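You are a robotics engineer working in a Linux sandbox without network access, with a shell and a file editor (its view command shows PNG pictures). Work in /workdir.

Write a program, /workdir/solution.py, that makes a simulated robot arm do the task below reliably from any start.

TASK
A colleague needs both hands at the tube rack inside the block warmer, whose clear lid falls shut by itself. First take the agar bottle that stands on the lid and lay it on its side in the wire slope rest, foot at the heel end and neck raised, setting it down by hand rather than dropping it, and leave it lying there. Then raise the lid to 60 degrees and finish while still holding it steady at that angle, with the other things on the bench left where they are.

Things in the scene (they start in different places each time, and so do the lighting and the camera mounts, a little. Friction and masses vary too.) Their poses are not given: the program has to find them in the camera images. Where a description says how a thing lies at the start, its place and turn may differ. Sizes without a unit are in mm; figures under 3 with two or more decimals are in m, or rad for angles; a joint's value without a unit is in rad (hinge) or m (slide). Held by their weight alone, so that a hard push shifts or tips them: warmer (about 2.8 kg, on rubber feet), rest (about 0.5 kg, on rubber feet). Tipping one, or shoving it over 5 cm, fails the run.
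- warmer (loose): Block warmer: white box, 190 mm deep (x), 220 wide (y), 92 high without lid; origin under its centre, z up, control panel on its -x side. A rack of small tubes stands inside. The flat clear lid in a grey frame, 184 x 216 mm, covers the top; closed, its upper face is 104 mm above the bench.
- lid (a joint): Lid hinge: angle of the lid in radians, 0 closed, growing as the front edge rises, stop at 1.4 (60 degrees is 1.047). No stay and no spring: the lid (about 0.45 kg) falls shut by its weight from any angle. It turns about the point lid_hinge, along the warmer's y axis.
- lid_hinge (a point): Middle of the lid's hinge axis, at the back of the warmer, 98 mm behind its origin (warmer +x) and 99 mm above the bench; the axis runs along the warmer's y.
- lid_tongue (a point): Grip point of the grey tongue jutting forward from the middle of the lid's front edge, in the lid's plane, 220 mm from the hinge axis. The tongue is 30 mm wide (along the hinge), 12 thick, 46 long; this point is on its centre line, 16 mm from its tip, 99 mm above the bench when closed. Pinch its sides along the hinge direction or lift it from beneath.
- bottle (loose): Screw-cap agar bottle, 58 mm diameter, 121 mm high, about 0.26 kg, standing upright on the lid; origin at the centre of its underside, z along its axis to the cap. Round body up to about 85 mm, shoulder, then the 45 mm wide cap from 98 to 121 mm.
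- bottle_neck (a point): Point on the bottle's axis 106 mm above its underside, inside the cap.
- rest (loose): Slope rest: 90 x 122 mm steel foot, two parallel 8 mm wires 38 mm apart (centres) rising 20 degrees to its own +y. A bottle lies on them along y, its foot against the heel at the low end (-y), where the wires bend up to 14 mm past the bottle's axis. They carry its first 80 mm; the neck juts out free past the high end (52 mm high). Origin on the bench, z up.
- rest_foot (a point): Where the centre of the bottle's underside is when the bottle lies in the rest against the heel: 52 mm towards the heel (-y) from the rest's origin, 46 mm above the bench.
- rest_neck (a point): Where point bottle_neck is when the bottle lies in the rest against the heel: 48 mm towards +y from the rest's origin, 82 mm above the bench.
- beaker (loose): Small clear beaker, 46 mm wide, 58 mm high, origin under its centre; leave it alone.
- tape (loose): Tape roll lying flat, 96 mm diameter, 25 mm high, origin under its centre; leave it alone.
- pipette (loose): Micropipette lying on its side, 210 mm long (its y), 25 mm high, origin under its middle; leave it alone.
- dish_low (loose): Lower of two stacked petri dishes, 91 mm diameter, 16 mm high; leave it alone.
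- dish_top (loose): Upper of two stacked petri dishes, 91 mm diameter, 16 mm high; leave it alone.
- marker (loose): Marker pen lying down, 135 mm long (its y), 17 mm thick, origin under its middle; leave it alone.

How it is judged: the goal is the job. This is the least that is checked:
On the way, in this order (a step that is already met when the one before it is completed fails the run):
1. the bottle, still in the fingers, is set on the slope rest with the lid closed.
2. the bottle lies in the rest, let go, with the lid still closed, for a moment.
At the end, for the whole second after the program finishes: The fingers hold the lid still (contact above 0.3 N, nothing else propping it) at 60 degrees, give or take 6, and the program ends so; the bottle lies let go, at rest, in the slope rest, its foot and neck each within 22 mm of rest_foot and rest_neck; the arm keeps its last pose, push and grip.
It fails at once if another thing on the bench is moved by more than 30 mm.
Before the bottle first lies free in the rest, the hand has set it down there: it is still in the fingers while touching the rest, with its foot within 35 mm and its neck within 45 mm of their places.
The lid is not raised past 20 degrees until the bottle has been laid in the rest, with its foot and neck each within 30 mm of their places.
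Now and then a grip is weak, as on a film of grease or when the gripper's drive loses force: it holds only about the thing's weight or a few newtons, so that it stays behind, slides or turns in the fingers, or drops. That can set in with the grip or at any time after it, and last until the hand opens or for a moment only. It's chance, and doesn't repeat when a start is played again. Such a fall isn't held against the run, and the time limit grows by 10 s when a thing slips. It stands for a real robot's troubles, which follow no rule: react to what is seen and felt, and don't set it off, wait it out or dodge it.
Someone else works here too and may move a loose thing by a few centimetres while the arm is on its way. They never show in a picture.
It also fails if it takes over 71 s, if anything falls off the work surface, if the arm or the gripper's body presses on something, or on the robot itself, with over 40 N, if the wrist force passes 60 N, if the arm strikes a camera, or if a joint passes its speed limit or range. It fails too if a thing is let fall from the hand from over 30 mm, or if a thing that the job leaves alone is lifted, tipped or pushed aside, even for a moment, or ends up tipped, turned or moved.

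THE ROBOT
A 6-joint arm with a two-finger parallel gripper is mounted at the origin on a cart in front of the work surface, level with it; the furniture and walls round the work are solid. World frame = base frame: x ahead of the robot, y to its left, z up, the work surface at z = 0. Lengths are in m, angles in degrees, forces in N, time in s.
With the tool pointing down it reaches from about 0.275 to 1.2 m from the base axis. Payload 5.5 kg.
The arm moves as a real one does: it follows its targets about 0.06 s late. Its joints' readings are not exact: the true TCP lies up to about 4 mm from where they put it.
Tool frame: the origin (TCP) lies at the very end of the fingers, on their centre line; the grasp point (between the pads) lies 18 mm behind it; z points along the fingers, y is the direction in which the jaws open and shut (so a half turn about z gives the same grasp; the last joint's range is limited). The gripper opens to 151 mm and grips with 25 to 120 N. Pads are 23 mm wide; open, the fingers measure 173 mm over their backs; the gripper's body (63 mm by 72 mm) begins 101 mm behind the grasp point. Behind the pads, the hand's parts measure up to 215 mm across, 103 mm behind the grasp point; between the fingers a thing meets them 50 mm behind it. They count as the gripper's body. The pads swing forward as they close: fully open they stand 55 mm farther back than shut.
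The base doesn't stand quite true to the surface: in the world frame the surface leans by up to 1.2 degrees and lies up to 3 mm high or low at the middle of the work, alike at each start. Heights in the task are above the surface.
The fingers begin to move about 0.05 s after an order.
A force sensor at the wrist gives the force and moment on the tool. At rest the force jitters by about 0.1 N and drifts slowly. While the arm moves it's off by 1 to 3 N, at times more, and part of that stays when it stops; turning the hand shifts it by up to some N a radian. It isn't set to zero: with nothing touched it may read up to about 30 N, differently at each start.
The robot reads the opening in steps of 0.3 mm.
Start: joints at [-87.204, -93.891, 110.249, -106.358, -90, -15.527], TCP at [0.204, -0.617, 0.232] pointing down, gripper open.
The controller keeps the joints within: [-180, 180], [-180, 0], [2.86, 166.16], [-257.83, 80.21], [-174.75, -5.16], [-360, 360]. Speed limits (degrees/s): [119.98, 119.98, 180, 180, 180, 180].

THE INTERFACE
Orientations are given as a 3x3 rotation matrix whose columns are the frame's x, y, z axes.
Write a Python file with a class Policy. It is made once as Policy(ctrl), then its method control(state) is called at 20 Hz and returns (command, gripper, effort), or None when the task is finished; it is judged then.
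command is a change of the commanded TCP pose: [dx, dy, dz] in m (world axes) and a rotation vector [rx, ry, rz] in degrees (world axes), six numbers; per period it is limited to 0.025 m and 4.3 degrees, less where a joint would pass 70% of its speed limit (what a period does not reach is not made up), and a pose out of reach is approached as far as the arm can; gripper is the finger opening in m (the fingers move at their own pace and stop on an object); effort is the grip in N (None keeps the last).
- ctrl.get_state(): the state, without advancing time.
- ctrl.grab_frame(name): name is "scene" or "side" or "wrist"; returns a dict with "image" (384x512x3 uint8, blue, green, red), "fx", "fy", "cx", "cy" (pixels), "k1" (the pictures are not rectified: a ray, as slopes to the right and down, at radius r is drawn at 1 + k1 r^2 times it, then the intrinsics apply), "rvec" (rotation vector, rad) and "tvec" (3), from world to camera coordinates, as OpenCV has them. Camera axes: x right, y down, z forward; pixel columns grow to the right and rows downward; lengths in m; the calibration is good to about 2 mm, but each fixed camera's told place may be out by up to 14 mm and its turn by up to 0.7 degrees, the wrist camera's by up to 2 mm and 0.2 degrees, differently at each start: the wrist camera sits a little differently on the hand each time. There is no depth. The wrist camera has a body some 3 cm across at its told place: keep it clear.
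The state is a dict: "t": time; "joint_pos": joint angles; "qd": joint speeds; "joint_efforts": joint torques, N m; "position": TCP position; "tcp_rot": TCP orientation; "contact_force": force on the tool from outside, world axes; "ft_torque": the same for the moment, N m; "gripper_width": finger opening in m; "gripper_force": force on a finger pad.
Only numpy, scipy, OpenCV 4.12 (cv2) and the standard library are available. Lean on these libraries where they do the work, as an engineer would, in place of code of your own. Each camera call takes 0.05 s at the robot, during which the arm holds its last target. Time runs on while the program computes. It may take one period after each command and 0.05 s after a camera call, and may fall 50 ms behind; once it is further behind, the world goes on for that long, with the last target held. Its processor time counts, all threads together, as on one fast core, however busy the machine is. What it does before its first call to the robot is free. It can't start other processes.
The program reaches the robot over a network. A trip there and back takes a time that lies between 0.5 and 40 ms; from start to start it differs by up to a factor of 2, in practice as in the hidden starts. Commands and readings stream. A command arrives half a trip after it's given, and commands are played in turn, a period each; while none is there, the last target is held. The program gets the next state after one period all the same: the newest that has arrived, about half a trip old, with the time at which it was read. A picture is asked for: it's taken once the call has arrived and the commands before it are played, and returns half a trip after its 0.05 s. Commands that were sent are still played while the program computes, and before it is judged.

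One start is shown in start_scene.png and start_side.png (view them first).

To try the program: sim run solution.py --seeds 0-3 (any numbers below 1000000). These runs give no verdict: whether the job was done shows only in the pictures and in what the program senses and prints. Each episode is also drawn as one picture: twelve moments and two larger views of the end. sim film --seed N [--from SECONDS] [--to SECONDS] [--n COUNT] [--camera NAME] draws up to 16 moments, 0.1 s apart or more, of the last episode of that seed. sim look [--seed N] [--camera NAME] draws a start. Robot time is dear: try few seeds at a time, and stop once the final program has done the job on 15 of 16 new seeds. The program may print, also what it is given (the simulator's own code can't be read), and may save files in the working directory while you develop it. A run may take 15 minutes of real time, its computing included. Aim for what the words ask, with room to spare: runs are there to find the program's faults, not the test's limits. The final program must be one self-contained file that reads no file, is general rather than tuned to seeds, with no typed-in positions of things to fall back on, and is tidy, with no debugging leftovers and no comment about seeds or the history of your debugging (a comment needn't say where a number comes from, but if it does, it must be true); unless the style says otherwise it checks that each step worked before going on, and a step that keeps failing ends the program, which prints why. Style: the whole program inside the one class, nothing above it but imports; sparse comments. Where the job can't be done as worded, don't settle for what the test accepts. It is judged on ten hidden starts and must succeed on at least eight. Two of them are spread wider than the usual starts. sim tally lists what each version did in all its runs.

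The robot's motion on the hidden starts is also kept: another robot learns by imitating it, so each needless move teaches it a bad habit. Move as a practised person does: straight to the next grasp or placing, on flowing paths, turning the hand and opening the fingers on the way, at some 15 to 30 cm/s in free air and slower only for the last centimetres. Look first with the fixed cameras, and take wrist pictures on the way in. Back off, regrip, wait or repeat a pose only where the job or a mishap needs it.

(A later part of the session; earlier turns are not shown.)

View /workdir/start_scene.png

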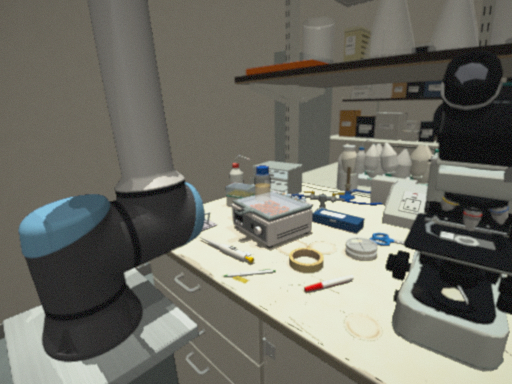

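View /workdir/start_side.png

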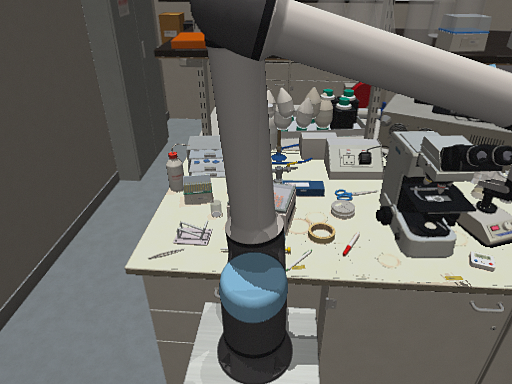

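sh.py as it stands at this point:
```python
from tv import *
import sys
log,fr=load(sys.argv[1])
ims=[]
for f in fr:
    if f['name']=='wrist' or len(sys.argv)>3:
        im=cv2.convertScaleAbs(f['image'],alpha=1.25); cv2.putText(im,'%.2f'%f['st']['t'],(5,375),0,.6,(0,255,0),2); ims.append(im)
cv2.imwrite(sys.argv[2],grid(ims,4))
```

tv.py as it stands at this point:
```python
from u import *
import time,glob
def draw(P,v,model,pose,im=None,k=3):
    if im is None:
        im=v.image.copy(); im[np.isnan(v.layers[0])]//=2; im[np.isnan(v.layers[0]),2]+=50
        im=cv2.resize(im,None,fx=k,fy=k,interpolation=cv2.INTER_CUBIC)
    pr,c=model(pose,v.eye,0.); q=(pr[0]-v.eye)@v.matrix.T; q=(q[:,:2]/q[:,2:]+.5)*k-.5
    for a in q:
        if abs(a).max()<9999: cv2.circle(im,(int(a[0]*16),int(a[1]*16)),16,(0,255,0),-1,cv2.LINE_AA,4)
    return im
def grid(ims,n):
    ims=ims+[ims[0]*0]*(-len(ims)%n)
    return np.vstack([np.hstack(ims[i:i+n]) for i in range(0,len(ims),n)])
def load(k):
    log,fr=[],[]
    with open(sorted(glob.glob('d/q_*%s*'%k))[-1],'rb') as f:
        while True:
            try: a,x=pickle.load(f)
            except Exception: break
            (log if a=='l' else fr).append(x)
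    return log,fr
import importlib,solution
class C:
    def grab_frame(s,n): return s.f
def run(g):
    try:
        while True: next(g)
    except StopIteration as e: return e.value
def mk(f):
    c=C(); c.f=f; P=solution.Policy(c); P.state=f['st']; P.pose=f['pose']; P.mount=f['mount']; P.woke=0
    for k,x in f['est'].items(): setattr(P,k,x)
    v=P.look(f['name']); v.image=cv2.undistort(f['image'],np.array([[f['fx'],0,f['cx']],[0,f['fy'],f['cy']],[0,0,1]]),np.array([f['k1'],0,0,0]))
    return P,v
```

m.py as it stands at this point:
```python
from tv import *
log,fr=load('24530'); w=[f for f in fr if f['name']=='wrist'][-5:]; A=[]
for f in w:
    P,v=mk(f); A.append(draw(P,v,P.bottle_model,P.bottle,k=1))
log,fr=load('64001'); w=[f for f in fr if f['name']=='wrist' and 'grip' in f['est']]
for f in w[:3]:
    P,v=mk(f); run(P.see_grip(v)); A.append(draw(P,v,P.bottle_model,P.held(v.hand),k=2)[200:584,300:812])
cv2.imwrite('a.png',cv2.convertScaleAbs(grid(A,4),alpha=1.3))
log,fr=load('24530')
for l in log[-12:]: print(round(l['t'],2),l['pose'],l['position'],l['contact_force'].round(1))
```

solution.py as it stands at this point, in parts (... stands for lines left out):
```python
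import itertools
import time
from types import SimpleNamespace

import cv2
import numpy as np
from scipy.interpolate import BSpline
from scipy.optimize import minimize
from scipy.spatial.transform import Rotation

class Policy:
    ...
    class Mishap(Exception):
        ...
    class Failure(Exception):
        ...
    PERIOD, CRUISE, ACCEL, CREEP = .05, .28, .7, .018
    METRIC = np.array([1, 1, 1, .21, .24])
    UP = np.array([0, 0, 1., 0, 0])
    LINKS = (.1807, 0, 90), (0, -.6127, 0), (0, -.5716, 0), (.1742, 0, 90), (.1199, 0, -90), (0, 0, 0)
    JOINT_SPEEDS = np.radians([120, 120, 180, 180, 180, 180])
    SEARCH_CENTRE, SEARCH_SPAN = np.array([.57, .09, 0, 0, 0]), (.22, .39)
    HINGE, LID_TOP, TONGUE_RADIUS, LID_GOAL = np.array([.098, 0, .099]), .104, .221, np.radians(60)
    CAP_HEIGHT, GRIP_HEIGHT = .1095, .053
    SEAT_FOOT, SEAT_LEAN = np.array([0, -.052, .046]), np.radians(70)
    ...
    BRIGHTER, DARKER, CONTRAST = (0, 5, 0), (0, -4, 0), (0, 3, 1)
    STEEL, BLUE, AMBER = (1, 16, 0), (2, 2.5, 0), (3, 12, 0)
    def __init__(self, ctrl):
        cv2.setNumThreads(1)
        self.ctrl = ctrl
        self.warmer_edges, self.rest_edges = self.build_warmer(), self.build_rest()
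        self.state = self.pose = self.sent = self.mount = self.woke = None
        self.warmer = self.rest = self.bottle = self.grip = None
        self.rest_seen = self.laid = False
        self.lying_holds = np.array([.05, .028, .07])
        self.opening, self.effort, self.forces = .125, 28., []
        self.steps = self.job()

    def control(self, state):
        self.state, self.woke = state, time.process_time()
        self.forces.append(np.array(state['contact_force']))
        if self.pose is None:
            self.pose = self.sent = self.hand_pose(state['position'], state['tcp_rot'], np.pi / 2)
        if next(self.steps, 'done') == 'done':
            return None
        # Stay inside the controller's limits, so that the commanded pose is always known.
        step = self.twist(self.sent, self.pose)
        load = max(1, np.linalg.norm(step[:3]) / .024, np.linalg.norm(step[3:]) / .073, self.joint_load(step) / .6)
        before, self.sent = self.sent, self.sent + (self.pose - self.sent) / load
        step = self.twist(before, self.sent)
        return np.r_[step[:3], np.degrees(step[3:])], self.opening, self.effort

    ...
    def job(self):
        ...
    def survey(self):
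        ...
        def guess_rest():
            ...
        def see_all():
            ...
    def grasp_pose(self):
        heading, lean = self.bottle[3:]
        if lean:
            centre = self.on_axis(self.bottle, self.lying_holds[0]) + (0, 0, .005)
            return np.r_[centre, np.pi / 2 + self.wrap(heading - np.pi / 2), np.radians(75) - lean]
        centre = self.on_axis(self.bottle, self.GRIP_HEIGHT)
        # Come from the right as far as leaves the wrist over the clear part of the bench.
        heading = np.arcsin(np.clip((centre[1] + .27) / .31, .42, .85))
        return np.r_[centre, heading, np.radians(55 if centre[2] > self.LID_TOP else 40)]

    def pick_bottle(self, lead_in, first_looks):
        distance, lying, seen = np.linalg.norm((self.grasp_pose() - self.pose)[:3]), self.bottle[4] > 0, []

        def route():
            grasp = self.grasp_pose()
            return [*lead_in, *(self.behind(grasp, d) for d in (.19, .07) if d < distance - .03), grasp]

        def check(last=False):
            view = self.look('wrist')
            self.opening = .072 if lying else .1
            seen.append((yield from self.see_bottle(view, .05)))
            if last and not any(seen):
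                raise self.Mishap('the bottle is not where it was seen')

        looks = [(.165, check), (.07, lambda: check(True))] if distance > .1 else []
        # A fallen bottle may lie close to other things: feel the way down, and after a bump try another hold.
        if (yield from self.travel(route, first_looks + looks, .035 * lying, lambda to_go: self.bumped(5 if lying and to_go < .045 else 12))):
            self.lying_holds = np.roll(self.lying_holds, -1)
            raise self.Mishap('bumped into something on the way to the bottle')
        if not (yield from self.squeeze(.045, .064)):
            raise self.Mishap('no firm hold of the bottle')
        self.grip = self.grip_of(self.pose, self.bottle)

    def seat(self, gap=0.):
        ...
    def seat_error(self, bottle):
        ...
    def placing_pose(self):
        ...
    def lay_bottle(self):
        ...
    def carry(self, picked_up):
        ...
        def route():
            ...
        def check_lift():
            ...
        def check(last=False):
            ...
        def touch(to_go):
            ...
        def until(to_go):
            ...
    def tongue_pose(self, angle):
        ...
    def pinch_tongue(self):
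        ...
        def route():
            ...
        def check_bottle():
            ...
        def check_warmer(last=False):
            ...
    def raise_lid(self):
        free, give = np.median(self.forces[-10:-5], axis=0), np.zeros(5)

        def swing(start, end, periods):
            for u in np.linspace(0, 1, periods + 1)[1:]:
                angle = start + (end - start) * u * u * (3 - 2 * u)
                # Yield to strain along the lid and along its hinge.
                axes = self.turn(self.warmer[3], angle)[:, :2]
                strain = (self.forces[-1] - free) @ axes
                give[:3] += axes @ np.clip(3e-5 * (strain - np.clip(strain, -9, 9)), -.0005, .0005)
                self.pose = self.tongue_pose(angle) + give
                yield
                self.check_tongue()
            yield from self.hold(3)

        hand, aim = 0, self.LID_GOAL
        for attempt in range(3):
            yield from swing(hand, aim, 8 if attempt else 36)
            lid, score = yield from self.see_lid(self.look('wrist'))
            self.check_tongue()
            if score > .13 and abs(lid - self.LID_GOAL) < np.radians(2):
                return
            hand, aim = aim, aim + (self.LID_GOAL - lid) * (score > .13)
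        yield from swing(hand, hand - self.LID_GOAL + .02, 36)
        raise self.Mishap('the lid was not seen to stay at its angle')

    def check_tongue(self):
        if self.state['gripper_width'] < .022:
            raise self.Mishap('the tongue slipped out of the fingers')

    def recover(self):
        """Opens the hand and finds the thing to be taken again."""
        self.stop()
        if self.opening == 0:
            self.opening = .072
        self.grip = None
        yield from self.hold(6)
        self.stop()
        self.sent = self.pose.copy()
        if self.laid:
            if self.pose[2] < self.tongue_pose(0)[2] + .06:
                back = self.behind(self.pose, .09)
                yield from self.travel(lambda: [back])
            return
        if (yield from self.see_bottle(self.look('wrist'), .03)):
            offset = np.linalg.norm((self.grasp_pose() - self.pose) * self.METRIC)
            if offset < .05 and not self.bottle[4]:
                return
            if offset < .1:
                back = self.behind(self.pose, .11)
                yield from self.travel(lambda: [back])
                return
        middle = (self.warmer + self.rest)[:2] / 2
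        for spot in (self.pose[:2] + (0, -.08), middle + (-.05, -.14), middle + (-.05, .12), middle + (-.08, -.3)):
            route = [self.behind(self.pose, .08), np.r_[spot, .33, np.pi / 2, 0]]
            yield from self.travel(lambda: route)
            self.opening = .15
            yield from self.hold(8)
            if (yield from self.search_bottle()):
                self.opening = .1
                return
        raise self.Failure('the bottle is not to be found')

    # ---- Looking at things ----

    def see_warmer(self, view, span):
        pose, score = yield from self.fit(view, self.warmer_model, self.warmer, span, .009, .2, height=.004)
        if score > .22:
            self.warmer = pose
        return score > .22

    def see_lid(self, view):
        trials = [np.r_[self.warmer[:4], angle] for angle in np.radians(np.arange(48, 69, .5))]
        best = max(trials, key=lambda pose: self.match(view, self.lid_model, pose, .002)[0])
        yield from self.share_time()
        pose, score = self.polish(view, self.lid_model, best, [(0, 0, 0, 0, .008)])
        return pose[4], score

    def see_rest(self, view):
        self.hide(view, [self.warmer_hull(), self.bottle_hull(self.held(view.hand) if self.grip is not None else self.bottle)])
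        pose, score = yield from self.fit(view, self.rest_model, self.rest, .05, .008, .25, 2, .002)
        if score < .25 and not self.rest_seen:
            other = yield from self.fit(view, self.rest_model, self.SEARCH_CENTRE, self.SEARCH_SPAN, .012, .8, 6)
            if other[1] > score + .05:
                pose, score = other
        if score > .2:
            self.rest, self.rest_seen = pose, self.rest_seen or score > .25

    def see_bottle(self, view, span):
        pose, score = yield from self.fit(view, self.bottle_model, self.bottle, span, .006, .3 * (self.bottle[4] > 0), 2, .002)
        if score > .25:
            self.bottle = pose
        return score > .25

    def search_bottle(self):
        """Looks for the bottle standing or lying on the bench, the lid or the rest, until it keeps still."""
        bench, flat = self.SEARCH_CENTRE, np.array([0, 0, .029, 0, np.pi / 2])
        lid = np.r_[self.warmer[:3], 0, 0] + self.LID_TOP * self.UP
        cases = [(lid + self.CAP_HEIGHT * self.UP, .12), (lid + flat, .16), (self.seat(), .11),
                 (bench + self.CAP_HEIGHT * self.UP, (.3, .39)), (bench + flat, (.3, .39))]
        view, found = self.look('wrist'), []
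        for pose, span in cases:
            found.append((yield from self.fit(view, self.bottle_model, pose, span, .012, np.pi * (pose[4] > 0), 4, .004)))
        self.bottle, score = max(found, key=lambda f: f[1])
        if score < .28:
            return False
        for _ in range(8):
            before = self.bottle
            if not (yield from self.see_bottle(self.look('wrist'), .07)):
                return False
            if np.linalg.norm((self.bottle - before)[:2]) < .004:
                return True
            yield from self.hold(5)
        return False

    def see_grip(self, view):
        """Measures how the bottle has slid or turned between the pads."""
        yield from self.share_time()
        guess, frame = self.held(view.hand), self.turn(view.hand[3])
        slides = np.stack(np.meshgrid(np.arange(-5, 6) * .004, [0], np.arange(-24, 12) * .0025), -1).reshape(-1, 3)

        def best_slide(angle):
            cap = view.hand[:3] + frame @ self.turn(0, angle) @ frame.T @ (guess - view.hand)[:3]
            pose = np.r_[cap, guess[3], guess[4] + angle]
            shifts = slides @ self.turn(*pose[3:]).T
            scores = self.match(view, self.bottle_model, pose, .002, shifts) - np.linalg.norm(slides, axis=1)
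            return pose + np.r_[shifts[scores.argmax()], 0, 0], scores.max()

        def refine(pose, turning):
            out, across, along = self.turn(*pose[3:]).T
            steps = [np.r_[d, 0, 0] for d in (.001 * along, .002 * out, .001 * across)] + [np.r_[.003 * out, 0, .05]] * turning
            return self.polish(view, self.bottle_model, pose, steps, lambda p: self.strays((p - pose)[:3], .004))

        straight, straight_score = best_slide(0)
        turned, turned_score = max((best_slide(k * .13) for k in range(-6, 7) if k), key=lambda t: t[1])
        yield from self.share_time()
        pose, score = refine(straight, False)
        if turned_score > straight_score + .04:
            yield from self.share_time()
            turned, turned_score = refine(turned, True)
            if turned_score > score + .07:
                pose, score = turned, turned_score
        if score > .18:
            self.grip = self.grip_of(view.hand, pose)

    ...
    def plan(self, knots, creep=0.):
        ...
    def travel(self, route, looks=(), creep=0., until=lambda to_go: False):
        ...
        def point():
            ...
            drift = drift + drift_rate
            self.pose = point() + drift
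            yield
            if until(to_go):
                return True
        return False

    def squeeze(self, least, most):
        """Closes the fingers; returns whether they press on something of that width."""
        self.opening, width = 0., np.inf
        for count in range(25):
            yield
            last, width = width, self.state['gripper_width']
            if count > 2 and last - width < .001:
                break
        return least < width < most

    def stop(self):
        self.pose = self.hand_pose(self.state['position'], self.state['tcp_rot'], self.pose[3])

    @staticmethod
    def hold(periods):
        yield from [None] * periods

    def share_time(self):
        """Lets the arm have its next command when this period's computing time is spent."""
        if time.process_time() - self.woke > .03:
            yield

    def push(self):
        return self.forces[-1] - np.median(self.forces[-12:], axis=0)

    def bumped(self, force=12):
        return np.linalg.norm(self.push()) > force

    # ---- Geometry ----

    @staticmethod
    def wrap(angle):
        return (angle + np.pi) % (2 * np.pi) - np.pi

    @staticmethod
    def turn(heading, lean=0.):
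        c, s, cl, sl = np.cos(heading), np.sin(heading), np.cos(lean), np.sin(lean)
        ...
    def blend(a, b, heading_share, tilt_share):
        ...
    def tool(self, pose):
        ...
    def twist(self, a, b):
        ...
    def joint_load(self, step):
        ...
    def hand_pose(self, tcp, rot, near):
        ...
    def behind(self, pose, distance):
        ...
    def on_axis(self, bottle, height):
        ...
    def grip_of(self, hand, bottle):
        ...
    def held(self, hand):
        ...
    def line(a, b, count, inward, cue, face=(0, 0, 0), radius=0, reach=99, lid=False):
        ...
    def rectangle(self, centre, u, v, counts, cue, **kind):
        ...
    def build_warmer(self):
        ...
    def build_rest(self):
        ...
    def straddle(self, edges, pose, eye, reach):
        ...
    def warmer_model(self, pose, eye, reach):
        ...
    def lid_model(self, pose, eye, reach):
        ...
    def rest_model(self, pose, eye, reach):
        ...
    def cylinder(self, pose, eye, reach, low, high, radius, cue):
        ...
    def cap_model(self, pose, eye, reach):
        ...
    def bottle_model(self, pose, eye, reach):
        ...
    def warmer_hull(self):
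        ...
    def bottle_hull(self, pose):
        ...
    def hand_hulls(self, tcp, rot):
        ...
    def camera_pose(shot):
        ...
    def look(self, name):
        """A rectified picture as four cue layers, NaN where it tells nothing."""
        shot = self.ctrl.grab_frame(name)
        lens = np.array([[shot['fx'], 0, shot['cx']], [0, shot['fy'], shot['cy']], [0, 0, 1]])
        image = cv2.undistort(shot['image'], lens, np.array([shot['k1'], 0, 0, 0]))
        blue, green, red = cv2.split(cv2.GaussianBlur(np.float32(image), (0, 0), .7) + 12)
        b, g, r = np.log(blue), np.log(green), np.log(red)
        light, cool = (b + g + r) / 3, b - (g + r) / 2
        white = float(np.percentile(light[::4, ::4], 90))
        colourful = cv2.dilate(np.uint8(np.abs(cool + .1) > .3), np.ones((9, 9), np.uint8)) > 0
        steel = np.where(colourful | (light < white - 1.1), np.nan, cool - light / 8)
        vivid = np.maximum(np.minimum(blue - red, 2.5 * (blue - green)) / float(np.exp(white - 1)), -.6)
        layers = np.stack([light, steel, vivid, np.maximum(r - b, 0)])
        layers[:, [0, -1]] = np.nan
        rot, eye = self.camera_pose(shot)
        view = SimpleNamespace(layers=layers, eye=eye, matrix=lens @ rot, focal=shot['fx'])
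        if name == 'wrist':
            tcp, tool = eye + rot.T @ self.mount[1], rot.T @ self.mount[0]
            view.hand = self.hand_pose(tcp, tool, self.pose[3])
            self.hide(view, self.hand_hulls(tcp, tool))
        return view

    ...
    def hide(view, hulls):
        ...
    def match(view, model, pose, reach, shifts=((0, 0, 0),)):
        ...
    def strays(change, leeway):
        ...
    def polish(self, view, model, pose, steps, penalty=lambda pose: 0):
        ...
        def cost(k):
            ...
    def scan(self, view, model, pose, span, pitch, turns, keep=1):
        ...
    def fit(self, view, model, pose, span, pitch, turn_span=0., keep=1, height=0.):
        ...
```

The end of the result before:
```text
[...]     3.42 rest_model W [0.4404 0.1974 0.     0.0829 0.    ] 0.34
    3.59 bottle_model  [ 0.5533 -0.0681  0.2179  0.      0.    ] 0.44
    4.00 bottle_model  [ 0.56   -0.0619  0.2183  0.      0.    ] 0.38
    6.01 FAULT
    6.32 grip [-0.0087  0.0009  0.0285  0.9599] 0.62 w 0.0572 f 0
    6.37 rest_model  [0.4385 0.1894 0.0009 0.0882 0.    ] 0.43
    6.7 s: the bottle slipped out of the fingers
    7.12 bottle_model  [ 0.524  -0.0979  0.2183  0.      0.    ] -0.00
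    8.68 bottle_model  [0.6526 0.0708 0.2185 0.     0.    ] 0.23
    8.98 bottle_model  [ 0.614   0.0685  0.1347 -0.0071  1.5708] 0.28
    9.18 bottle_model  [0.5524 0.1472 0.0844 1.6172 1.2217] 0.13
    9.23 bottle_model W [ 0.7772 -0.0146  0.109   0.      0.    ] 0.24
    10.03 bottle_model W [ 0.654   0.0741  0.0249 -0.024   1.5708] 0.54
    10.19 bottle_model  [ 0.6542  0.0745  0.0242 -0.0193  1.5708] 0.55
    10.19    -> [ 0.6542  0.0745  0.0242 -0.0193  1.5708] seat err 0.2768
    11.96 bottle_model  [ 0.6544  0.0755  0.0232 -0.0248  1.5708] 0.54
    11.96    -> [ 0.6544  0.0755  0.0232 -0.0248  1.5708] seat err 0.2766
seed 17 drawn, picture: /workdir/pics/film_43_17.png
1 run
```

```bash
cd /workdir; python3 - <<'E'
import cv2,numpy as np
a=[cv2.imread('pics/film_%s.png'%k)[675:] for k in ('41_15','42_16','43_17')]
cv2.imwrite('a.png',np.vstack(a))
E
python3 sh.py 13597 b.png; cat > m.py <<'E'
from tv import *
log,fr=load('31243')
for l in log[-14:]: print(round(l['t'],2),l['pose'],l['position'],l['contact_force'].round(1),l['gripper_width'])
log,fr=load('21217')
for l in log:
    if 13.2<l['t']<13.7 or 22.7<l['t']<23: print(round(l['t'],2),l['pose'],l['position'],l['contact_force'].round(1),l['gripper_width'])
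E
python3 m.py
```

View /workdir/a.png

View /workdir/b.png

```text
11.59 [ 0.6104  0.081   0.2069  0.2066 -0.2246] [0.5952 0.0829 0.2029] [17.5  0.1 -4.9] 0.100016
11.64 [ 0.6157  0.0796  0.1998  0.1561 -0.2329] [0.6006 0.0816 0.1967] [16.9 -0.6 -5.4] 0.100016
11.69 [ 0.6203  0.0784  0.1925  0.1092 -0.2406] [0.606  0.0804 0.1902] [18.1  0.3 -5.5] 0.100016
11.74 [ 0.6241  0.0773  0.1852  0.0683 -0.2474] [0.6111 0.0791 0.1832] [18.3  0.2 -5.3] 0.100016
11.79 [ 0.6271  0.0763  0.1779  0.0339 -0.253 ] [0.6156 0.078  0.176 ] [19.3  0.5 -5.6] 0.100016
11.84 [ 0.6289  0.0756  0.1706  0.0068 -0.2575] [0.6194 0.0771 0.1687] [20.   0.4 -5.6] 0.100016
11.96 [ 0.6295  0.0753  0.1631 -0.0123 -0.2605] [0.6226 0.0759 0.1589] [16.2  2.7 -1.2] 0.100016
12.01 [ 0.6288  0.0754  0.156  -0.0209 -0.2617] [0.6245 0.0757 0.1542] [18.9 -0.3 -3.4] 0.095081
12.06 [ 0.6266  0.0756  0.1472 -0.0222 -0.2618] [0.6251 0.0754 0.147 ] [19.4 -0.9 -5.3] 0.087185
12.11 [ 0.6238  0.0758  0.1368 -0.0229 -0.2618] [0.6244 0.0754 0.1394] [20.  -1.4 -4.6] 0.07895999999999999
12.16 [ 0.6207  0.076   0.1249 -0.0235 -0.2618] [0.6226 0.0755 0.1308] [19.   0.2 -4.1] 0.07238
12.21 [ 0.6179  0.0762  0.1144 -0.0239 -0.2618] [0.62   0.0758 0.1207] [18.6 -0.5 -4.6] 0.07205099999999999
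12.26 [ 0.6154  0.0763  0.105  -0.0242 -0.2618] [0.6169 0.0761 0.1094] [17.9  1.7 -6.6] 0.07205099999999999
12.31 [ 0.6133  0.0764  0.0969 -0.0244 -0.2618] [0.6136 0.0763 0.0984] [18.8  3.   3.2] 0.07205099999999999
13.22 [ 0.5614  0.3287  0.0497  1.8397 -0.2618] [0.5625 0.3247 0.0342] [-2.6 -2.6  6.4] 0.07205099999999999
13.28 [ 0.5615  0.3285  0.0489  1.8397 -0.2618] [0.5625 0.3245 0.0333] [-2.9 -2.7  5.7] 0.07205099999999999
13.32 [ 0.5616  0.3282  0.048   1.8397 -0.2618] [0.5626 0.3242 0.0324] [-2.8 -2.8  5.8] 0.07205099999999999
13.38 [ 0.5616  0.328   0.0471  1.8397 -0.2618] [0.5627 0.3241 0.0316] [-3.2 -2.5  6.7] 0.07205099999999999
13.43 [ 0.5617  0.3278  0.0463  1.8397 -0.2618] [0.5628 0.3239 0.0308] [-3.8 -1.9 10.6] 0.07205099999999999
13.47 [ 0.5618  0.3282  0.0475  1.8398 -0.2618] [0.5631 0.3237 0.0301] [-4.  -2.  13.5] 0.07205099999999999
13.53 [ 0.5618  0.3282  0.0475  1.8398 -0.2618] [0.5632 0.3236 0.0297] [-4.2 -2.1 13.8] 0.07205099999999999
13.57 [ 0.5618  0.3282  0.0475  1.8398 -0.2618] [0.5632 0.3237 0.0301] [-3.9 -2.3 11.7] 0.07205099999999999
13.62 [ 0.5618  0.3282  0.0475  1.8398 -0.2618] [0.5634 0.3238 0.0305] [-3.4 -2.5 10.4] 0.07205099999999999
13.68 [ 0.5618  0.3282  0.0475  1.8398 -0.2618] [0.5633 0.3238 0.0304] [-3.3 -2.3 10.2] 0.07205099999999999
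22.73 [ 0.5614  0.3284  0.0489  1.8418 -0.2618] [0.562  0.3243 0.0328] [-3.  -2.1  5.6] 0.07205099999999999
22.77 [ 0.5615  0.3282  0.0481  1.8418 -0.2618] [0.5621 0.324  0.032 ] [-2.8 -2.1  6.5] 0.07205099999999999
22.82 [ 0.5616  0.3279  0.0472  1.8418 -0.2618] [0.5623 0.3238 0.0312] [-2.6 -2.5  8.8] 0.07205099999999999
22.88 [ 0.5612  0.3281  0.0479  1.8418 -0.2619] [0.5625 0.3236 0.0305] [-3.3 -2.1 12.6] 0.07205099999999999
22.93 [ 0.5612  0.3281  0.0479  1.8418 -0.2619] [0.5626 0.3235 0.03  ] [-3.7 -2.3 14.1] 0.07205099999999999
22.98 [ 0.5612  0.3281  0.0479  1.8418 -0.2619] [0.5625 0.3236 0.0302] [-2.9 -1.8 13.7] 0.07205099999999999
```

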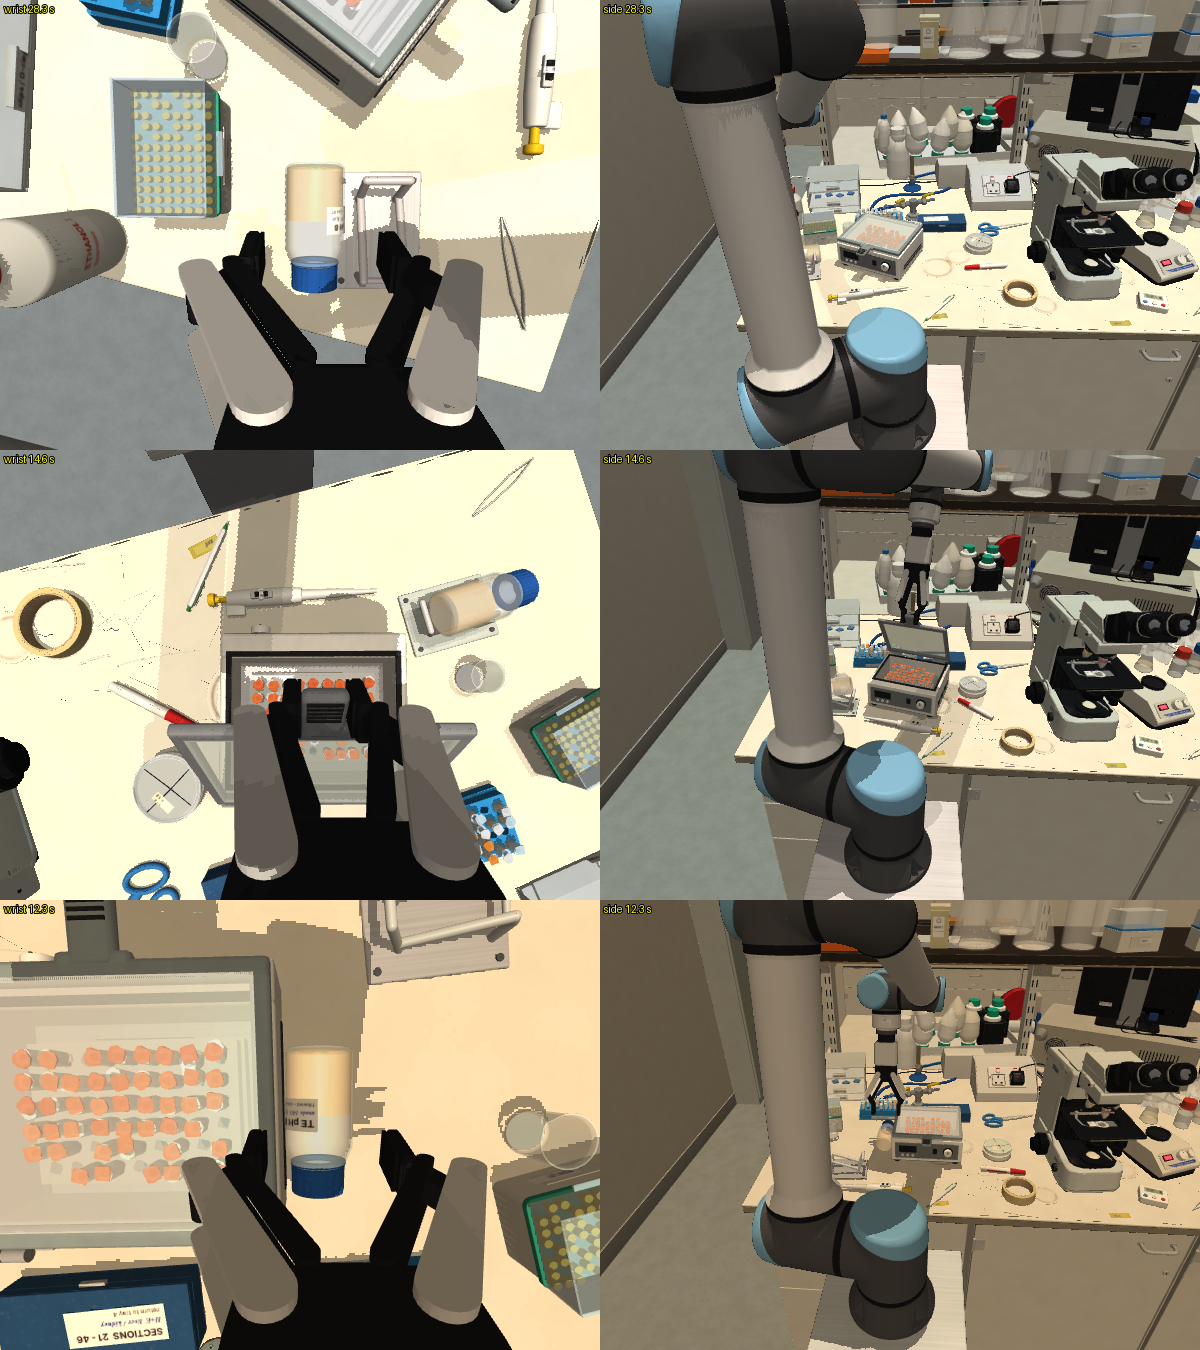

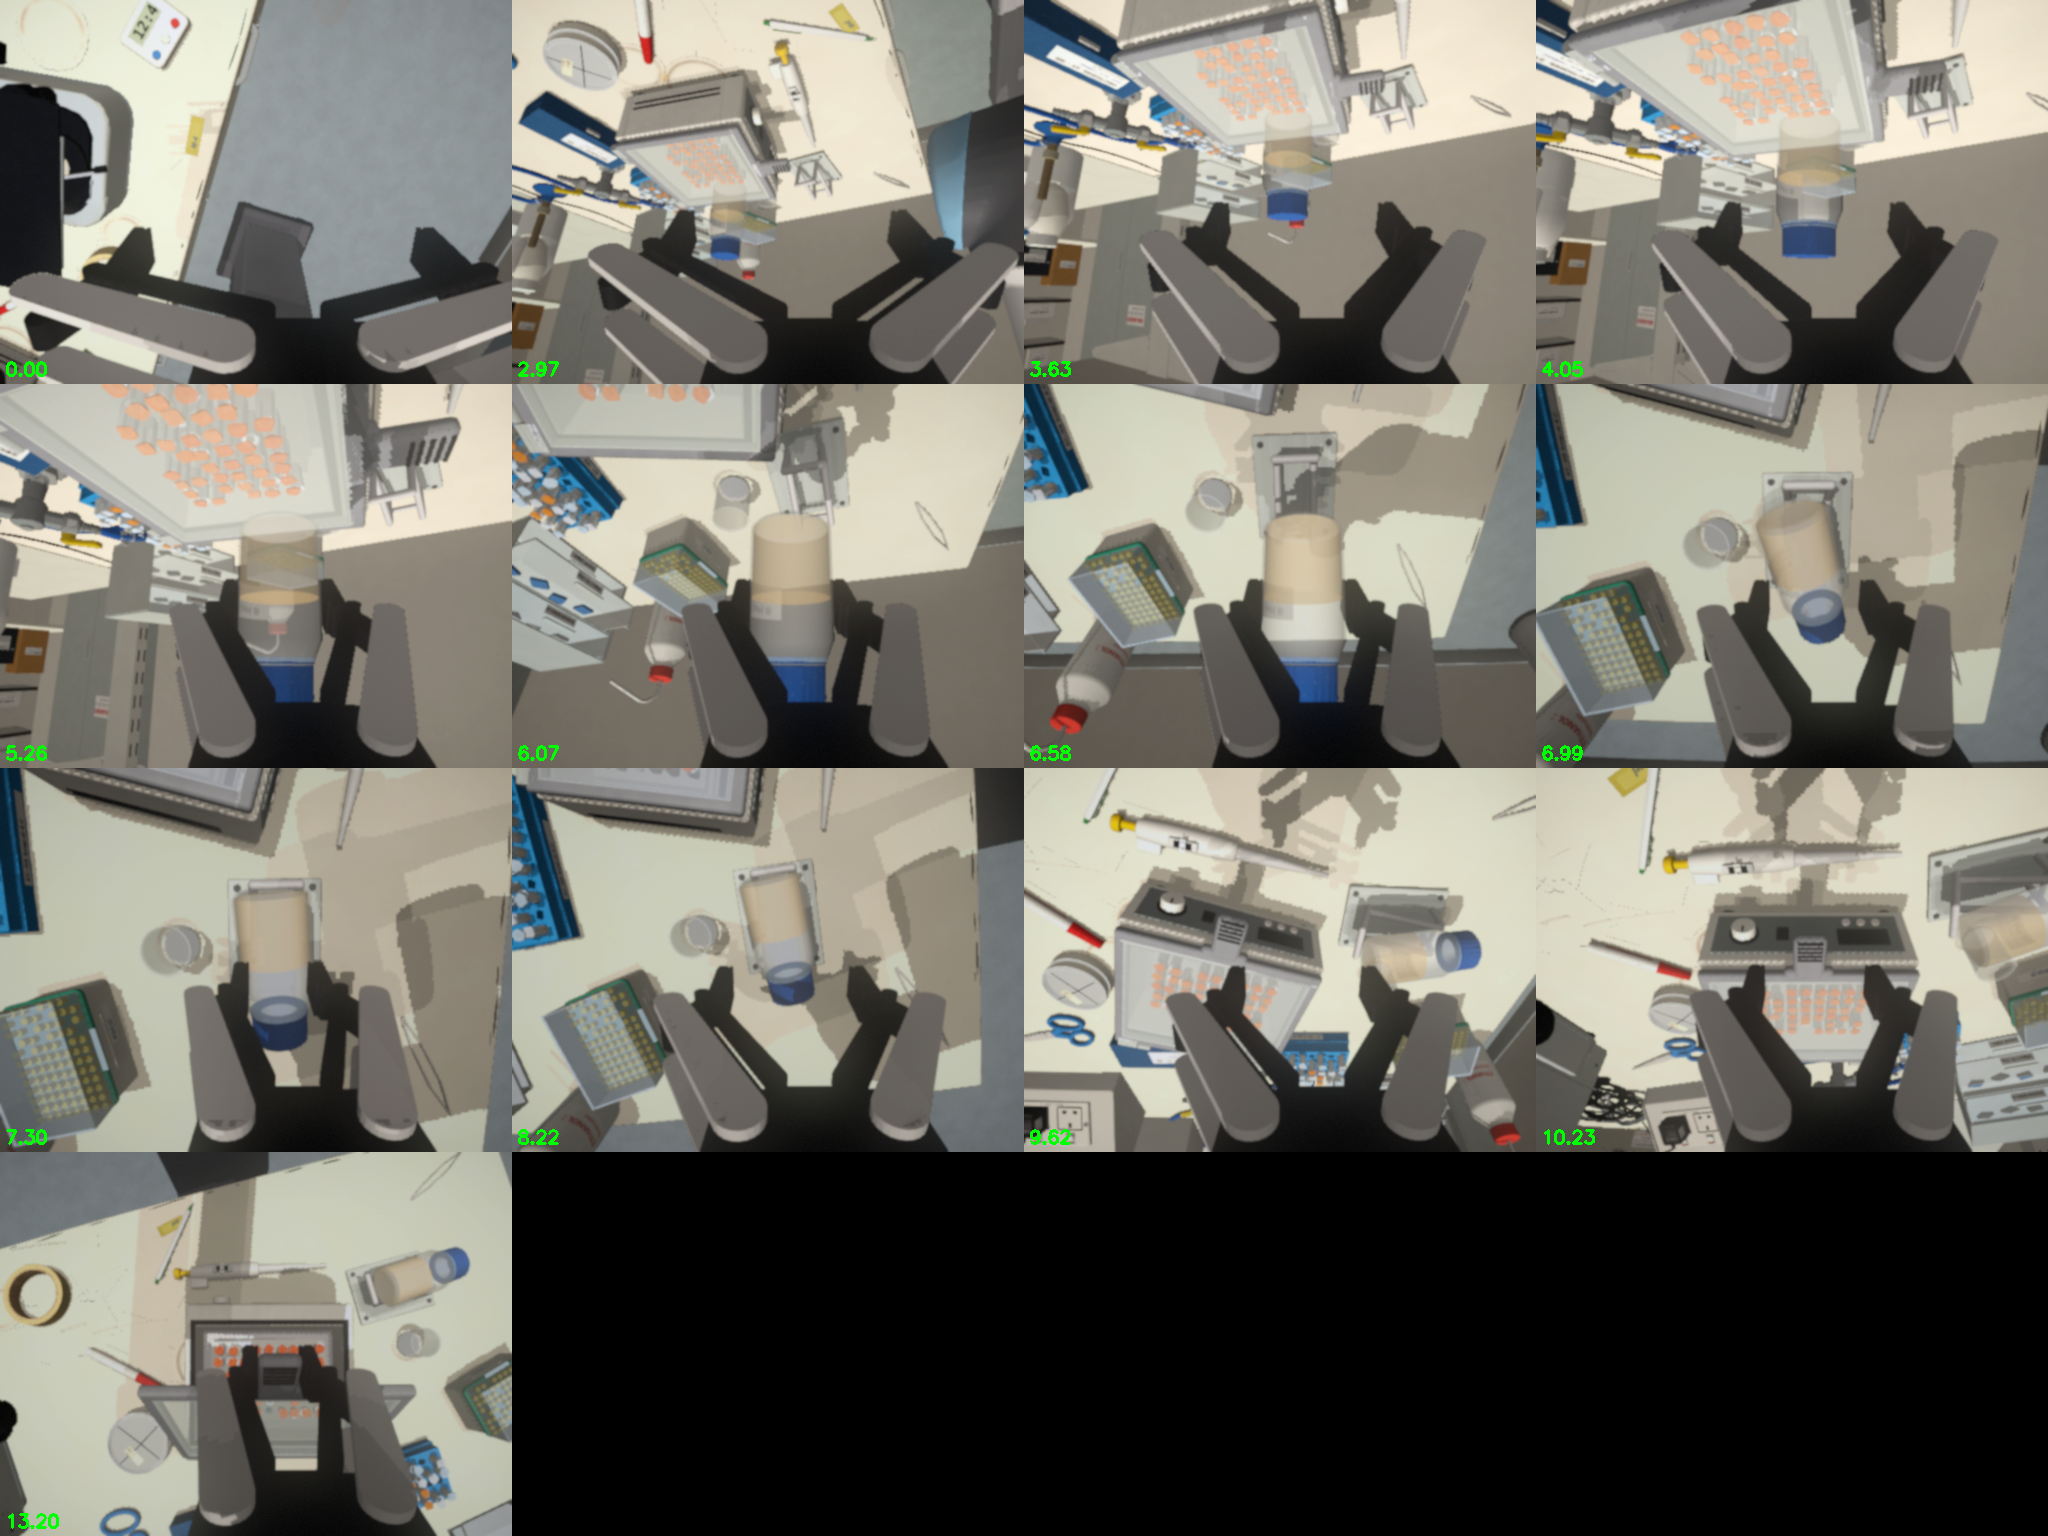

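```bash
cd /workdir; python3 - <<'E'
exec(open('ed.py').read())
rep("        self.lying_holds = np.array([.05, .028, .07])\n","")
between("        heading, lean = self.bottle[3:]\n","        # Come from","""        heading, lean = self.bottle[3:]
        centre = self.on_axis(self.bottle, self.GRIP_HEIGHT)
        if lean:
            return np.r_[centre + (0, 0, .005), self.reachable(heading), np.radians(75) - lean]
""")
between("        # A fallen bottle may lie","        if not (yield from self.squeeze(.045","""        # A fallen bottle may lie close to other things, so the way down to it is felt.
        if (yield from self.travel(route, first_looks + looks, .035 * lying,
                                   lambda to_go: self.bumped(5 if lying and to_go < .045 else 12))):
            moment = self.moments[-1] - np.median(self.moments, axis=0)
            self.blocked = -np.sign(moment @ self.tool(self.pose)[1][:, 0]) * lying
            raise self.Mishap('bumped into something on the way to the bottle')
""")
rep("self.opening, self.effort, self.forces = .125, 28., []","self.opening, self.effort, self.blocked = .125, 28., 0\n        self.forces, self.moments = deque(maxlen=12), deque(maxlen=12)")
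rep("import time\n","import time\nfrom collections import deque\n")
rep("        self.forces.append(np.array(state['contact_force']))\n","        self.forces.append(np.array(state['contact_force']))\n        self.moments.append(np.array(state['ft_torque']))\n")
rep("np.median(self.forces[-12:], axis=0)","np.median(self.forces, axis=0)")
rep("np.median(self.forces[-10:-5], axis=0)","np.median(self.forces, axis=0)")
between("    def recover(self):","    # ---- Looking",'''    def recover(self):
        """Opens the hand and gets ready to take the tongue or the bottle again."""
        self.stop()
        self.opening, self.grip = max(self.opening, .072), None
        yield from self.hold(6)
        self.stop()
        self.sent = self.pose.copy()
        if self.laid:
            if self.pose[2] < self.tongue_pose(0)[2] + .06:
                yield from self.go(self.behind(self.pose, .09))
            return
        seen = yield from self.see_bottle(self.look('wrist'), .03)
        offset = np.linalg.norm((self.grasp_pose() - self.pose) * self.METRIC)
        if not seen or offset > .1:
            yield from self.find_bottle()
        elif self.bottle[4] or offset > .05:
            yield from self.go(self.behind(self.pose, .11))
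        side, self.blocked = self.crowded_side() or self.blocked, 0
        if side and self.bottle[2] < .05:
            yield from self.pull_clear(side)

    def find_bottle(self):
        middle = (self.warmer + self.rest)[:2] / 2
        for spot in (self.pose[:2] + (0, -.08), middle + (-.05, -.14), middle + (-.05, .12), middle + (-.08, -.3)):
            yield from self.go(self.behind(self.pose, .08), np.r_[spot, .33, np.pi / 2, 0], opening=.15)
            if (yield from self.search_bottle()):
                self.opening = .1
                return
        raise self.Failure('the bottle is not to be found')

    def crowded_side(self):
        """The side of the fallen bottle, along the jaws, where the warmer or the rest leaves no room."""
        grasp = self.grasp_pose()
        for side, (thing, half, room) in itertools.product((-1, 1), ((self.warmer, (.115, .125), .07), (self.rest, (.025, .07), .06))):
            finger = grasp[:3] + np.outer((.035, room), side * self.tool(grasp)[1][:, 1])
            if (np.abs((finger - thing[:3]) @ self.turn(thing[3]))[:, :2] < half).all(1).any():
                return side
        return 0

    def pull_clear(self, side):
        """Takes the fallen bottle by its two ends and puts it down away from the given side."""
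        def ends():
            middle = self.on_axis(self.bottle, .0605) + (0, 0, .006)
            # Open this wide, the pads stand 28 mm short of the grasp point.
            return self.behind(np.r_[middle, self.reachable(self.bottle[3] + side * np.pi / 2), .2], -.028)

        self.opening = .14
        route = lambda: [self.behind(ends(), .19), self.behind(ends(), .07), ends()]
        looks = [(.13, lambda: self.see_bottle(self.look('wrist'), .04))]
        bumped = yield from self.travel(route, looks, .025, lambda to_go: self.bumped(5 if to_go < .035 else 12))
        self.stop()
        if not bumped and (yield from self.squeeze(.112, .13)):
            away = np.r_[-.06 * self.turn(self.pose[3])[:, 0], 0, 0]
            lifted, down = self.pose + .015 * self.UP, self.pose + away - .003 * self.UP
            yield from self.travel(lambda: [lifted, lifted + away, down], creep=.008,
                                   until=lambda to_go: self.bumped(3.5 if to_go < .01 else 8))
            self.stop()
            self.bottle = self.bottle + away
        self.opening = .14
        yield from self.hold(5)
        yield from self.go(self.behind(self.pose, .19))
        if not (yield from self.see_still_bottle()):
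            yield from self.find_bottle()
        if self.bottle[4] and self.crowded_side():
            raise self.Failure('the fallen bottle lies where the fingers have no room')

''')
between("        if score < .28:\n","    def see_grip",'''        return score > .32 and (yield from self.see_still_bottle())

    def see_still_bottle(self):
        for _ in range(10):
            before = self.bottle
            if not (yield from self.see_bottle(self.look('wrist'), .08)):
                return False
            if np.linalg.norm((self.bottle - before)[:2]) < .003:
                return True
            yield from self.hold(5)
        return False

''')
rep(", until it keeps still.",".")
rep("""    def squeeze(self""","""    def go(self, *knots, opening=None):
        self.opening = opening or self.opening
        yield from self.travel(lambda: knots)

    def squeeze(self""")
rep("""    @staticmethod
    def turn(""","""    def reachable(self, heading):
        return np.pi / 2 + self.wrap(heading - np.pi / 2)

    @staticmethod
    def turn(""")
rep("np.uint8(np.abs(cool + .1) > .3)","np.uint8((np.abs(cool + .1) > .3) | (g - r > .15))")
rep("""            yield from self.go(self.behind(self.pose, .08), np.r_[spot, .33, np.pi / 2, 0], opening=.15)
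""","""            self.opening = max(self.opening, .15 * (self.pose[2] > .17))
            yield from self.go(self.behind(self.pose, .08), np.r_[spot, .33, np.pi / 2, 0])
""")
rep("""    def go(self, *knots, opening=None):
        self.opening = opening or self.opening
""","""    def go(self, *knots):
""")
done()
E
cat > m.py <<'E'
from tv import *
S=[pickle.load(open(fn,'rb')) for fn in sorted(glob.glob('d/s_*'))]+[{f['name']:f for f in load(k)[1][:3]} for k in ('31243',)]
for d in S:
    g=lambda n: mk(dict(d[n],name=n,st=None,pose=None,mount=None,est={}))
    P,v=g('scene'); P.warmer,s=run(P.fit(v,P.warmer_model,P.SEARCH_CENTRE,P.SEARCH_SPAN,.014,.8,3))
    _,v=g('side'); P.hide(v,[P.warmer_hull()]); r,s=run(P.fit(v,P.rest_model,P.SEARCH_CENTRE,P.SEARCH_SPAN,.012,.8,6))
    P.hide(v,[r[:3]+np.array([(x,y,z) for x in (-.06,.06) for y in (-.08,.07) for z in (0,.05)])]); r2,s2=run(P.fit(v,P.rest_model,P.SEARCH_CENTRE,P.SEARCH_SPAN,.012,.8,6))
    print(r[[0,1,3]].round(2),round(s,2),r2[:2].round(2),round(s2,2))
log,fr=load('21217'); L=[l for l in log if l['t']<13.5][-12:]; m=np.array([l['ft_torque'] for l in L]); P,v=mk(fr[-1]); print((m[-1]-np.median(m,0))@L[-1]['tcp_rot'],L[-1]['tcp_rot'][:,1],P.crowded_side())
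E
python3 m.py
```

```text
[0.53 0.35 0.04] 0.35 [0.4  0.08] 0.21
[ 0.46  0.35 -0.26] 0.39 [ 0.51 -0.06] 0.25
[0.57 0.31 0.52] 0.41 [ 0.67 -0.08] 0.25
[ 0.51  0.36 -0.17] 0.4 [0.36 0.08] 0.24
[ 0.57  0.21 -0.03] 0.32 [ 0.53 -0.21] 0.24
[ 0.54  0.33 -0.14] 0.42 [ 0.67 -0.13] 0.2
[0.48 0.38 0.04] 0.35 [ 0.78 -0.08] 0.24
[ 0.53  0.17 -0.51] 0.27 [ 0.51 -0.07] 0.24
[0.48 0.3  0.12] 0.37 [0.39 0.08] 0.25
[0.47 0.37 0.13] 0.36 [0.38 0.01] 0.24
[0.49 0.2  0.16] 0.28 [0.37 0.07] 0.25
[0.43 0.35 0.36] 0.39 [ 0.47 -0.12] 0.2
[0.47 0.31 0.37] 0.39 [0.67 0.3 ] 0.22
[0.48 0.34 0.23] 0.4 [0.37 0.11] 0.27
[ 0.46  0.25 -0.15] 0.45 [0.35 0.06] 0.26
[ 0.5   0.23 -0.08] 0.39 [ 0.79 -0.12] 0.22
[ 0.44  0.18 -0.01] 0.28 [ 0.66 -0.12] 0.25
[-0.6728  0.3935 -0.0532] [-0.964  -0.2658 -0.0005] 1
```

```bash
cd /workdir; python3 - <<'E'
exec(open('ed.py').read())
between("            moment = self.moments[-1]","            raise self.Mishap('bumped into something on the way to the bottle')","""            self.blocked = self.struck_side() * lying
""")
rep("""    # ---- Geometry""","""    def struck_side(self):
        \"\"\"Which finger has come down on something, by the moment about the fingertips.\"\"\"
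        rot = self.tool(self.pose)[1]
        moment = self.moments[-1] - np.median(self.moments, axis=0) - np.cross(.26 * rot[:, 2], self.push())
        return -np.sign(moment @ rot[:, 0])

    # ---- Geometry""")
done()
E
cat > mkf.sh <<'E'
(cat solution.py wrap.py; echo "PHASE,START,LEN,GAP=$2"; cat fault.py) > $1
E
sh mkf.sh f1.py "'bottle',18,6,.008"; sh mkf.sh f2.py "'bottle',26,6,.008"; sh mkf.sh f3.py "'bottle',22,8,.0017"
(sim run f1.py --seeds 15; sim run f2.py --seeds 14; sim run f3.py --seeds 17) | cut -c1-170 | grep -v -- '->  *\[' | awk '/FAULT|^seed/{p=1} /d\/q_/{print;p=0} p'
```

```text
seed 15: stopped at 25.77 s: the force at the wrist passed 60 N (25.77 s)
  peaks (forces smoothed over 0.04 s; joint_speed as a share of its limit): {'wrist_N': 63.85, 'joint_speed': 0.48}
  printed:
    d/q_20236_64888.pkl
    6.12 FAULT
    6.62 grip [-0.0462  0.     -0.0326  0.9599] -0.03 w 0.0418 f 0
    6.67 rest_model  [0.4891 0.338  0.0014 0.2538 0.    ] 0.30
    6.7 s: the bottle slipped out of the fingers
    7.13 bottle_model  [0.5762 0.0397 0.2153 0.     0.    ] -0.00
    8.39 bottle_model  [0.5861 0.1158 0.2161 0.     0.    ] 0.24
    8.69 bottle_model  [ 0.4875  0.2452  0.1358 -2.9224  1.5708] 0.21
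    8.89 bottle_model  [0.5433 0.3597 0.0806 1.8865 1.2217] 0.37
    8.94 bottle_model W [0.7372 0.1089 0.1107 0.     0.    ] 0.19
    9.69 bottle_model W [0.5453 0.3827 0.0284 1.8308 1.5708] 0.52
    9.85 bottle_model  [0.5455 0.3834 0.0281 1.8291 1.5708] 0.52
    11.92 bottle_model  [0.5427 0.3814 0.0274 1.8453 1.5708] 0.49
    16.98 bottle_model  [0.596  0.3985 0.026  1.8451 1.5708] 0.44
    17.38 bottle_model  [0.5944 0.3977 0.0253 1.8484 1.5708] 0.48
    18.55 bottle_model  [0.5984 0.398  0.0245 1.8169 1.5708] 0.49
    19.01 bottle_model  [0.5991 0.3981 0.0253 1.8344 1.5708] 0.50
    20.1 s: bumped into something on the way to the bottle
    20.47 bottle_model  [0.5979 0.3982 0.0262 1.8429 1.5708] 0.44
    23.03 bottle_model  [0.5935 0.3971 0.026  1.846  1.5708] 0.49
seed 15 drawn, picture: /workdir/pics/film_44_15.png
1 run
seed 14: ran (25.82 s)
  peaks (forces smoothed over 0.04 s; joint_speed as a share of its limit): {'wrist_N': 12.91, 'joint_speed': 0.43}
  printed:
    d/q_20340_45570.pkl
    6.07 FAULT
    6.42 grip [-0.0461 -0.     -0.0327  0.9599] -0.01 w 0.0638 f 0
    6.47 rest_model  [ 0.5667  0.2041 -0.0002 -0.0579  0.    ] 0.27
    6.7 s: the bottle slipped out of the fingers
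    7.13 bottle_model  [ 0.4918 -0.197   0.2155  0.      0.    ] -0.00
    8.34 bottle_model  [ 0.5748 -0.0787  0.2169  0.      0.    ] 0.11
    8.59 bottle_model  [ 0.7194 -0.0539  0.1373 -0.137   1.5708] 0.21
    8.79 bottle_model  [0.6435 0.3747 0.0833 2.1817 1.2217] 0.26
    8.84 bottle_model W [0.7273 0.0922 0.1114 0.     0.    ] 0.28
    9.49 bottle_model W [0.6773 0.1091 0.0262 1.1496 1.5708] 0.54
    9.66 bottle_model  [0.6623 0.1173 0.026  1.1546 1.5708] 0.54
    10.03 bottle_model  [0.6733 0.1119 0.0256 1.15   1.5708] 0.54
    10.43 bottle_model  [0.6676 0.1144 0.0252 1.1502 1.5708] 0.55
    10.79 bottle_model  [0.6687 0.1133 0.0243 1.1501 1.5708] 0.55
    11.80 bottle_model  [0.6729 0.1117 0.0243 1.1491 1.5708] 0.50
    12.32 bottle_model  [0.6709 0.1126 0.0252 1.1491 1.5708] 0.49
    16.18 grip [-0.0556  0.0019 -0.0106  1.309 ] 0.39 w 0.0553 f 30
    16.23 rest_model  [ 0.5697  0.2048 -0.0003 -0.1102  0.    ] 0.20
    16.69 grip [-0.0563  0.0021 -0.0036  1.4031] 0.48 w 0.0553 f 30
    16.74 rest_model  [ 0.566   0.2075  0.0001 -0.035   0.    ] 0.20
    17.10 grip [-0.0561  0.0021 -0.0031  1.4031] 0.48 w 0.0553 f 30
    17.15 rest_model  [ 0.5667  0.2075  0.0002 -0.0326  0.    ] 0.43
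    18.30 touch True [-0.      0.0001 -0.0004]
    18.41 grip [-0.0564  0.0021 -0.0037  1.4031] 0.51 w 0.0553 f 31
    19.18 bottle_model  [0.5684 0.26   0.0833 1.5377 1.2217] 0.55
    20.89 warmer_model  [ 0.5403 -0.1504  0.0026  0.2822  0.    ] 0.40
    21.55 warmer_model  [ 0.54   -0.15    0.0031  0.2842  0.    ] 0.37
    24.51 lid 59.7 0.30 w 0.028623 f 28.9
    slow [(0.0, 123), (2.8, 78), (9.5, 87), (10.8, 75)]
seed 14 drawn, picture: /workdir/pics/film_45_14.png
1 run
seed 17: ran (35.58 s)
  peaks (forces smoothed over 0.04 s; joint_speed as a share of its limit): {'wrist_N': 20.84, 'joint_speed': 0.5}
  printed:
    d/q_20425_50707.pkl
    5.96 FAULT
    6.27 grip [-0.0073  0.0008  0.0258  0.9599] 0.62 w 0.0572 f 0
    6.32 rest_model  [0.4386 0.1889 0.0016 0.0893 0.    ] 0.43
    6.7 s: the bottle slipped out of the fingers
    7.08 bottle_model  [ 0.527  -0.0949  0.2149  0.      0.    ] -0.00
    8.23 bottle_model  [0.6534 0.0716 0.217  0.     0.    ] 0.23
    8.48 bottle_model  [0.6165 0.0705 0.1329 0.0294 1.5708] 0.29
    8.68 bottle_model  [0.5288 0.1472 0.0846 2.0888 1.2217] 0.15
    8.73 bottle_model W [0.7167 0.0691 0.1112 0.     0.    ] 0.25
    9.43 bottle_model W [ 0.6585  0.0769  0.0236 -0.1094  1.5708] 0.51
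    9.59 bottle_model  [ 0.659   0.0776  0.0225 -0.1105  1.5708] 0.52
    12.51 bottle_model  [ 0.6601  0.0747  0.023  -0.1108  1.5708] 0.51
    17.72 bottle_model  [ 0.6661  0.1338  0.0227 -0.1186  1.5708] 0.52
    21.08 bottle_model  [ 0.6654  0.137   0.0229 -0.1317  1.5708] 0.52
    21.54 bottle_model  [ 0.6661  0.1373  0.0227 -0.1292  1.5708] 0.47
    26.06 grip [-0.0561  0.0008 -0.0109  1.309 ] 0.43 w 0.0556 f 30
    26.11 rest_model  [0.4384 0.189  0.0017 0.0858 0.    ] 0.46
    26.57 grip [-0.0562  0.0008 -0.0108  1.309 ] 0.43 w 0.0556 f 30
    26.62 rest_model  [0.4399 0.1882 0.0017 0.0763 0.    ] 0.40
    27.02 grip [-0.0562  0.0008 -0.0107  1.309 ] 0.43 w 0.0556 f 30
    27.07 rest_model  [0.44   0.1878 0.0013 0.0844 0.    ] 0.45
    28.48 touch True [ 0.0002  0.     -0.0045]
    28.63 grip [-0.0559  0.0008 -0.0111  1.309 ] 0.46 w 0.0556 f 30
    29.34 bottle_model  [0.437  0.2391 0.0832 1.648  1.2217] 0.58
    30.75 warmer_model  [ 0.5864 -0.0611  0.0013 -0.0023  0.    ] 0.43
    31.36 warmer_model  [ 0.5878 -0.0601  0.0002  0.002   0.    ] 0.43
    34.27 lid 60.2 0.29 w 0.028952 f 29.6
    slow [(0.0, 79), (9.4, 94), (21.1, 97), (21.5, 86)]
seed 17 drawn, picture: /workdir/pics/film_46_17.png
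1 run
```

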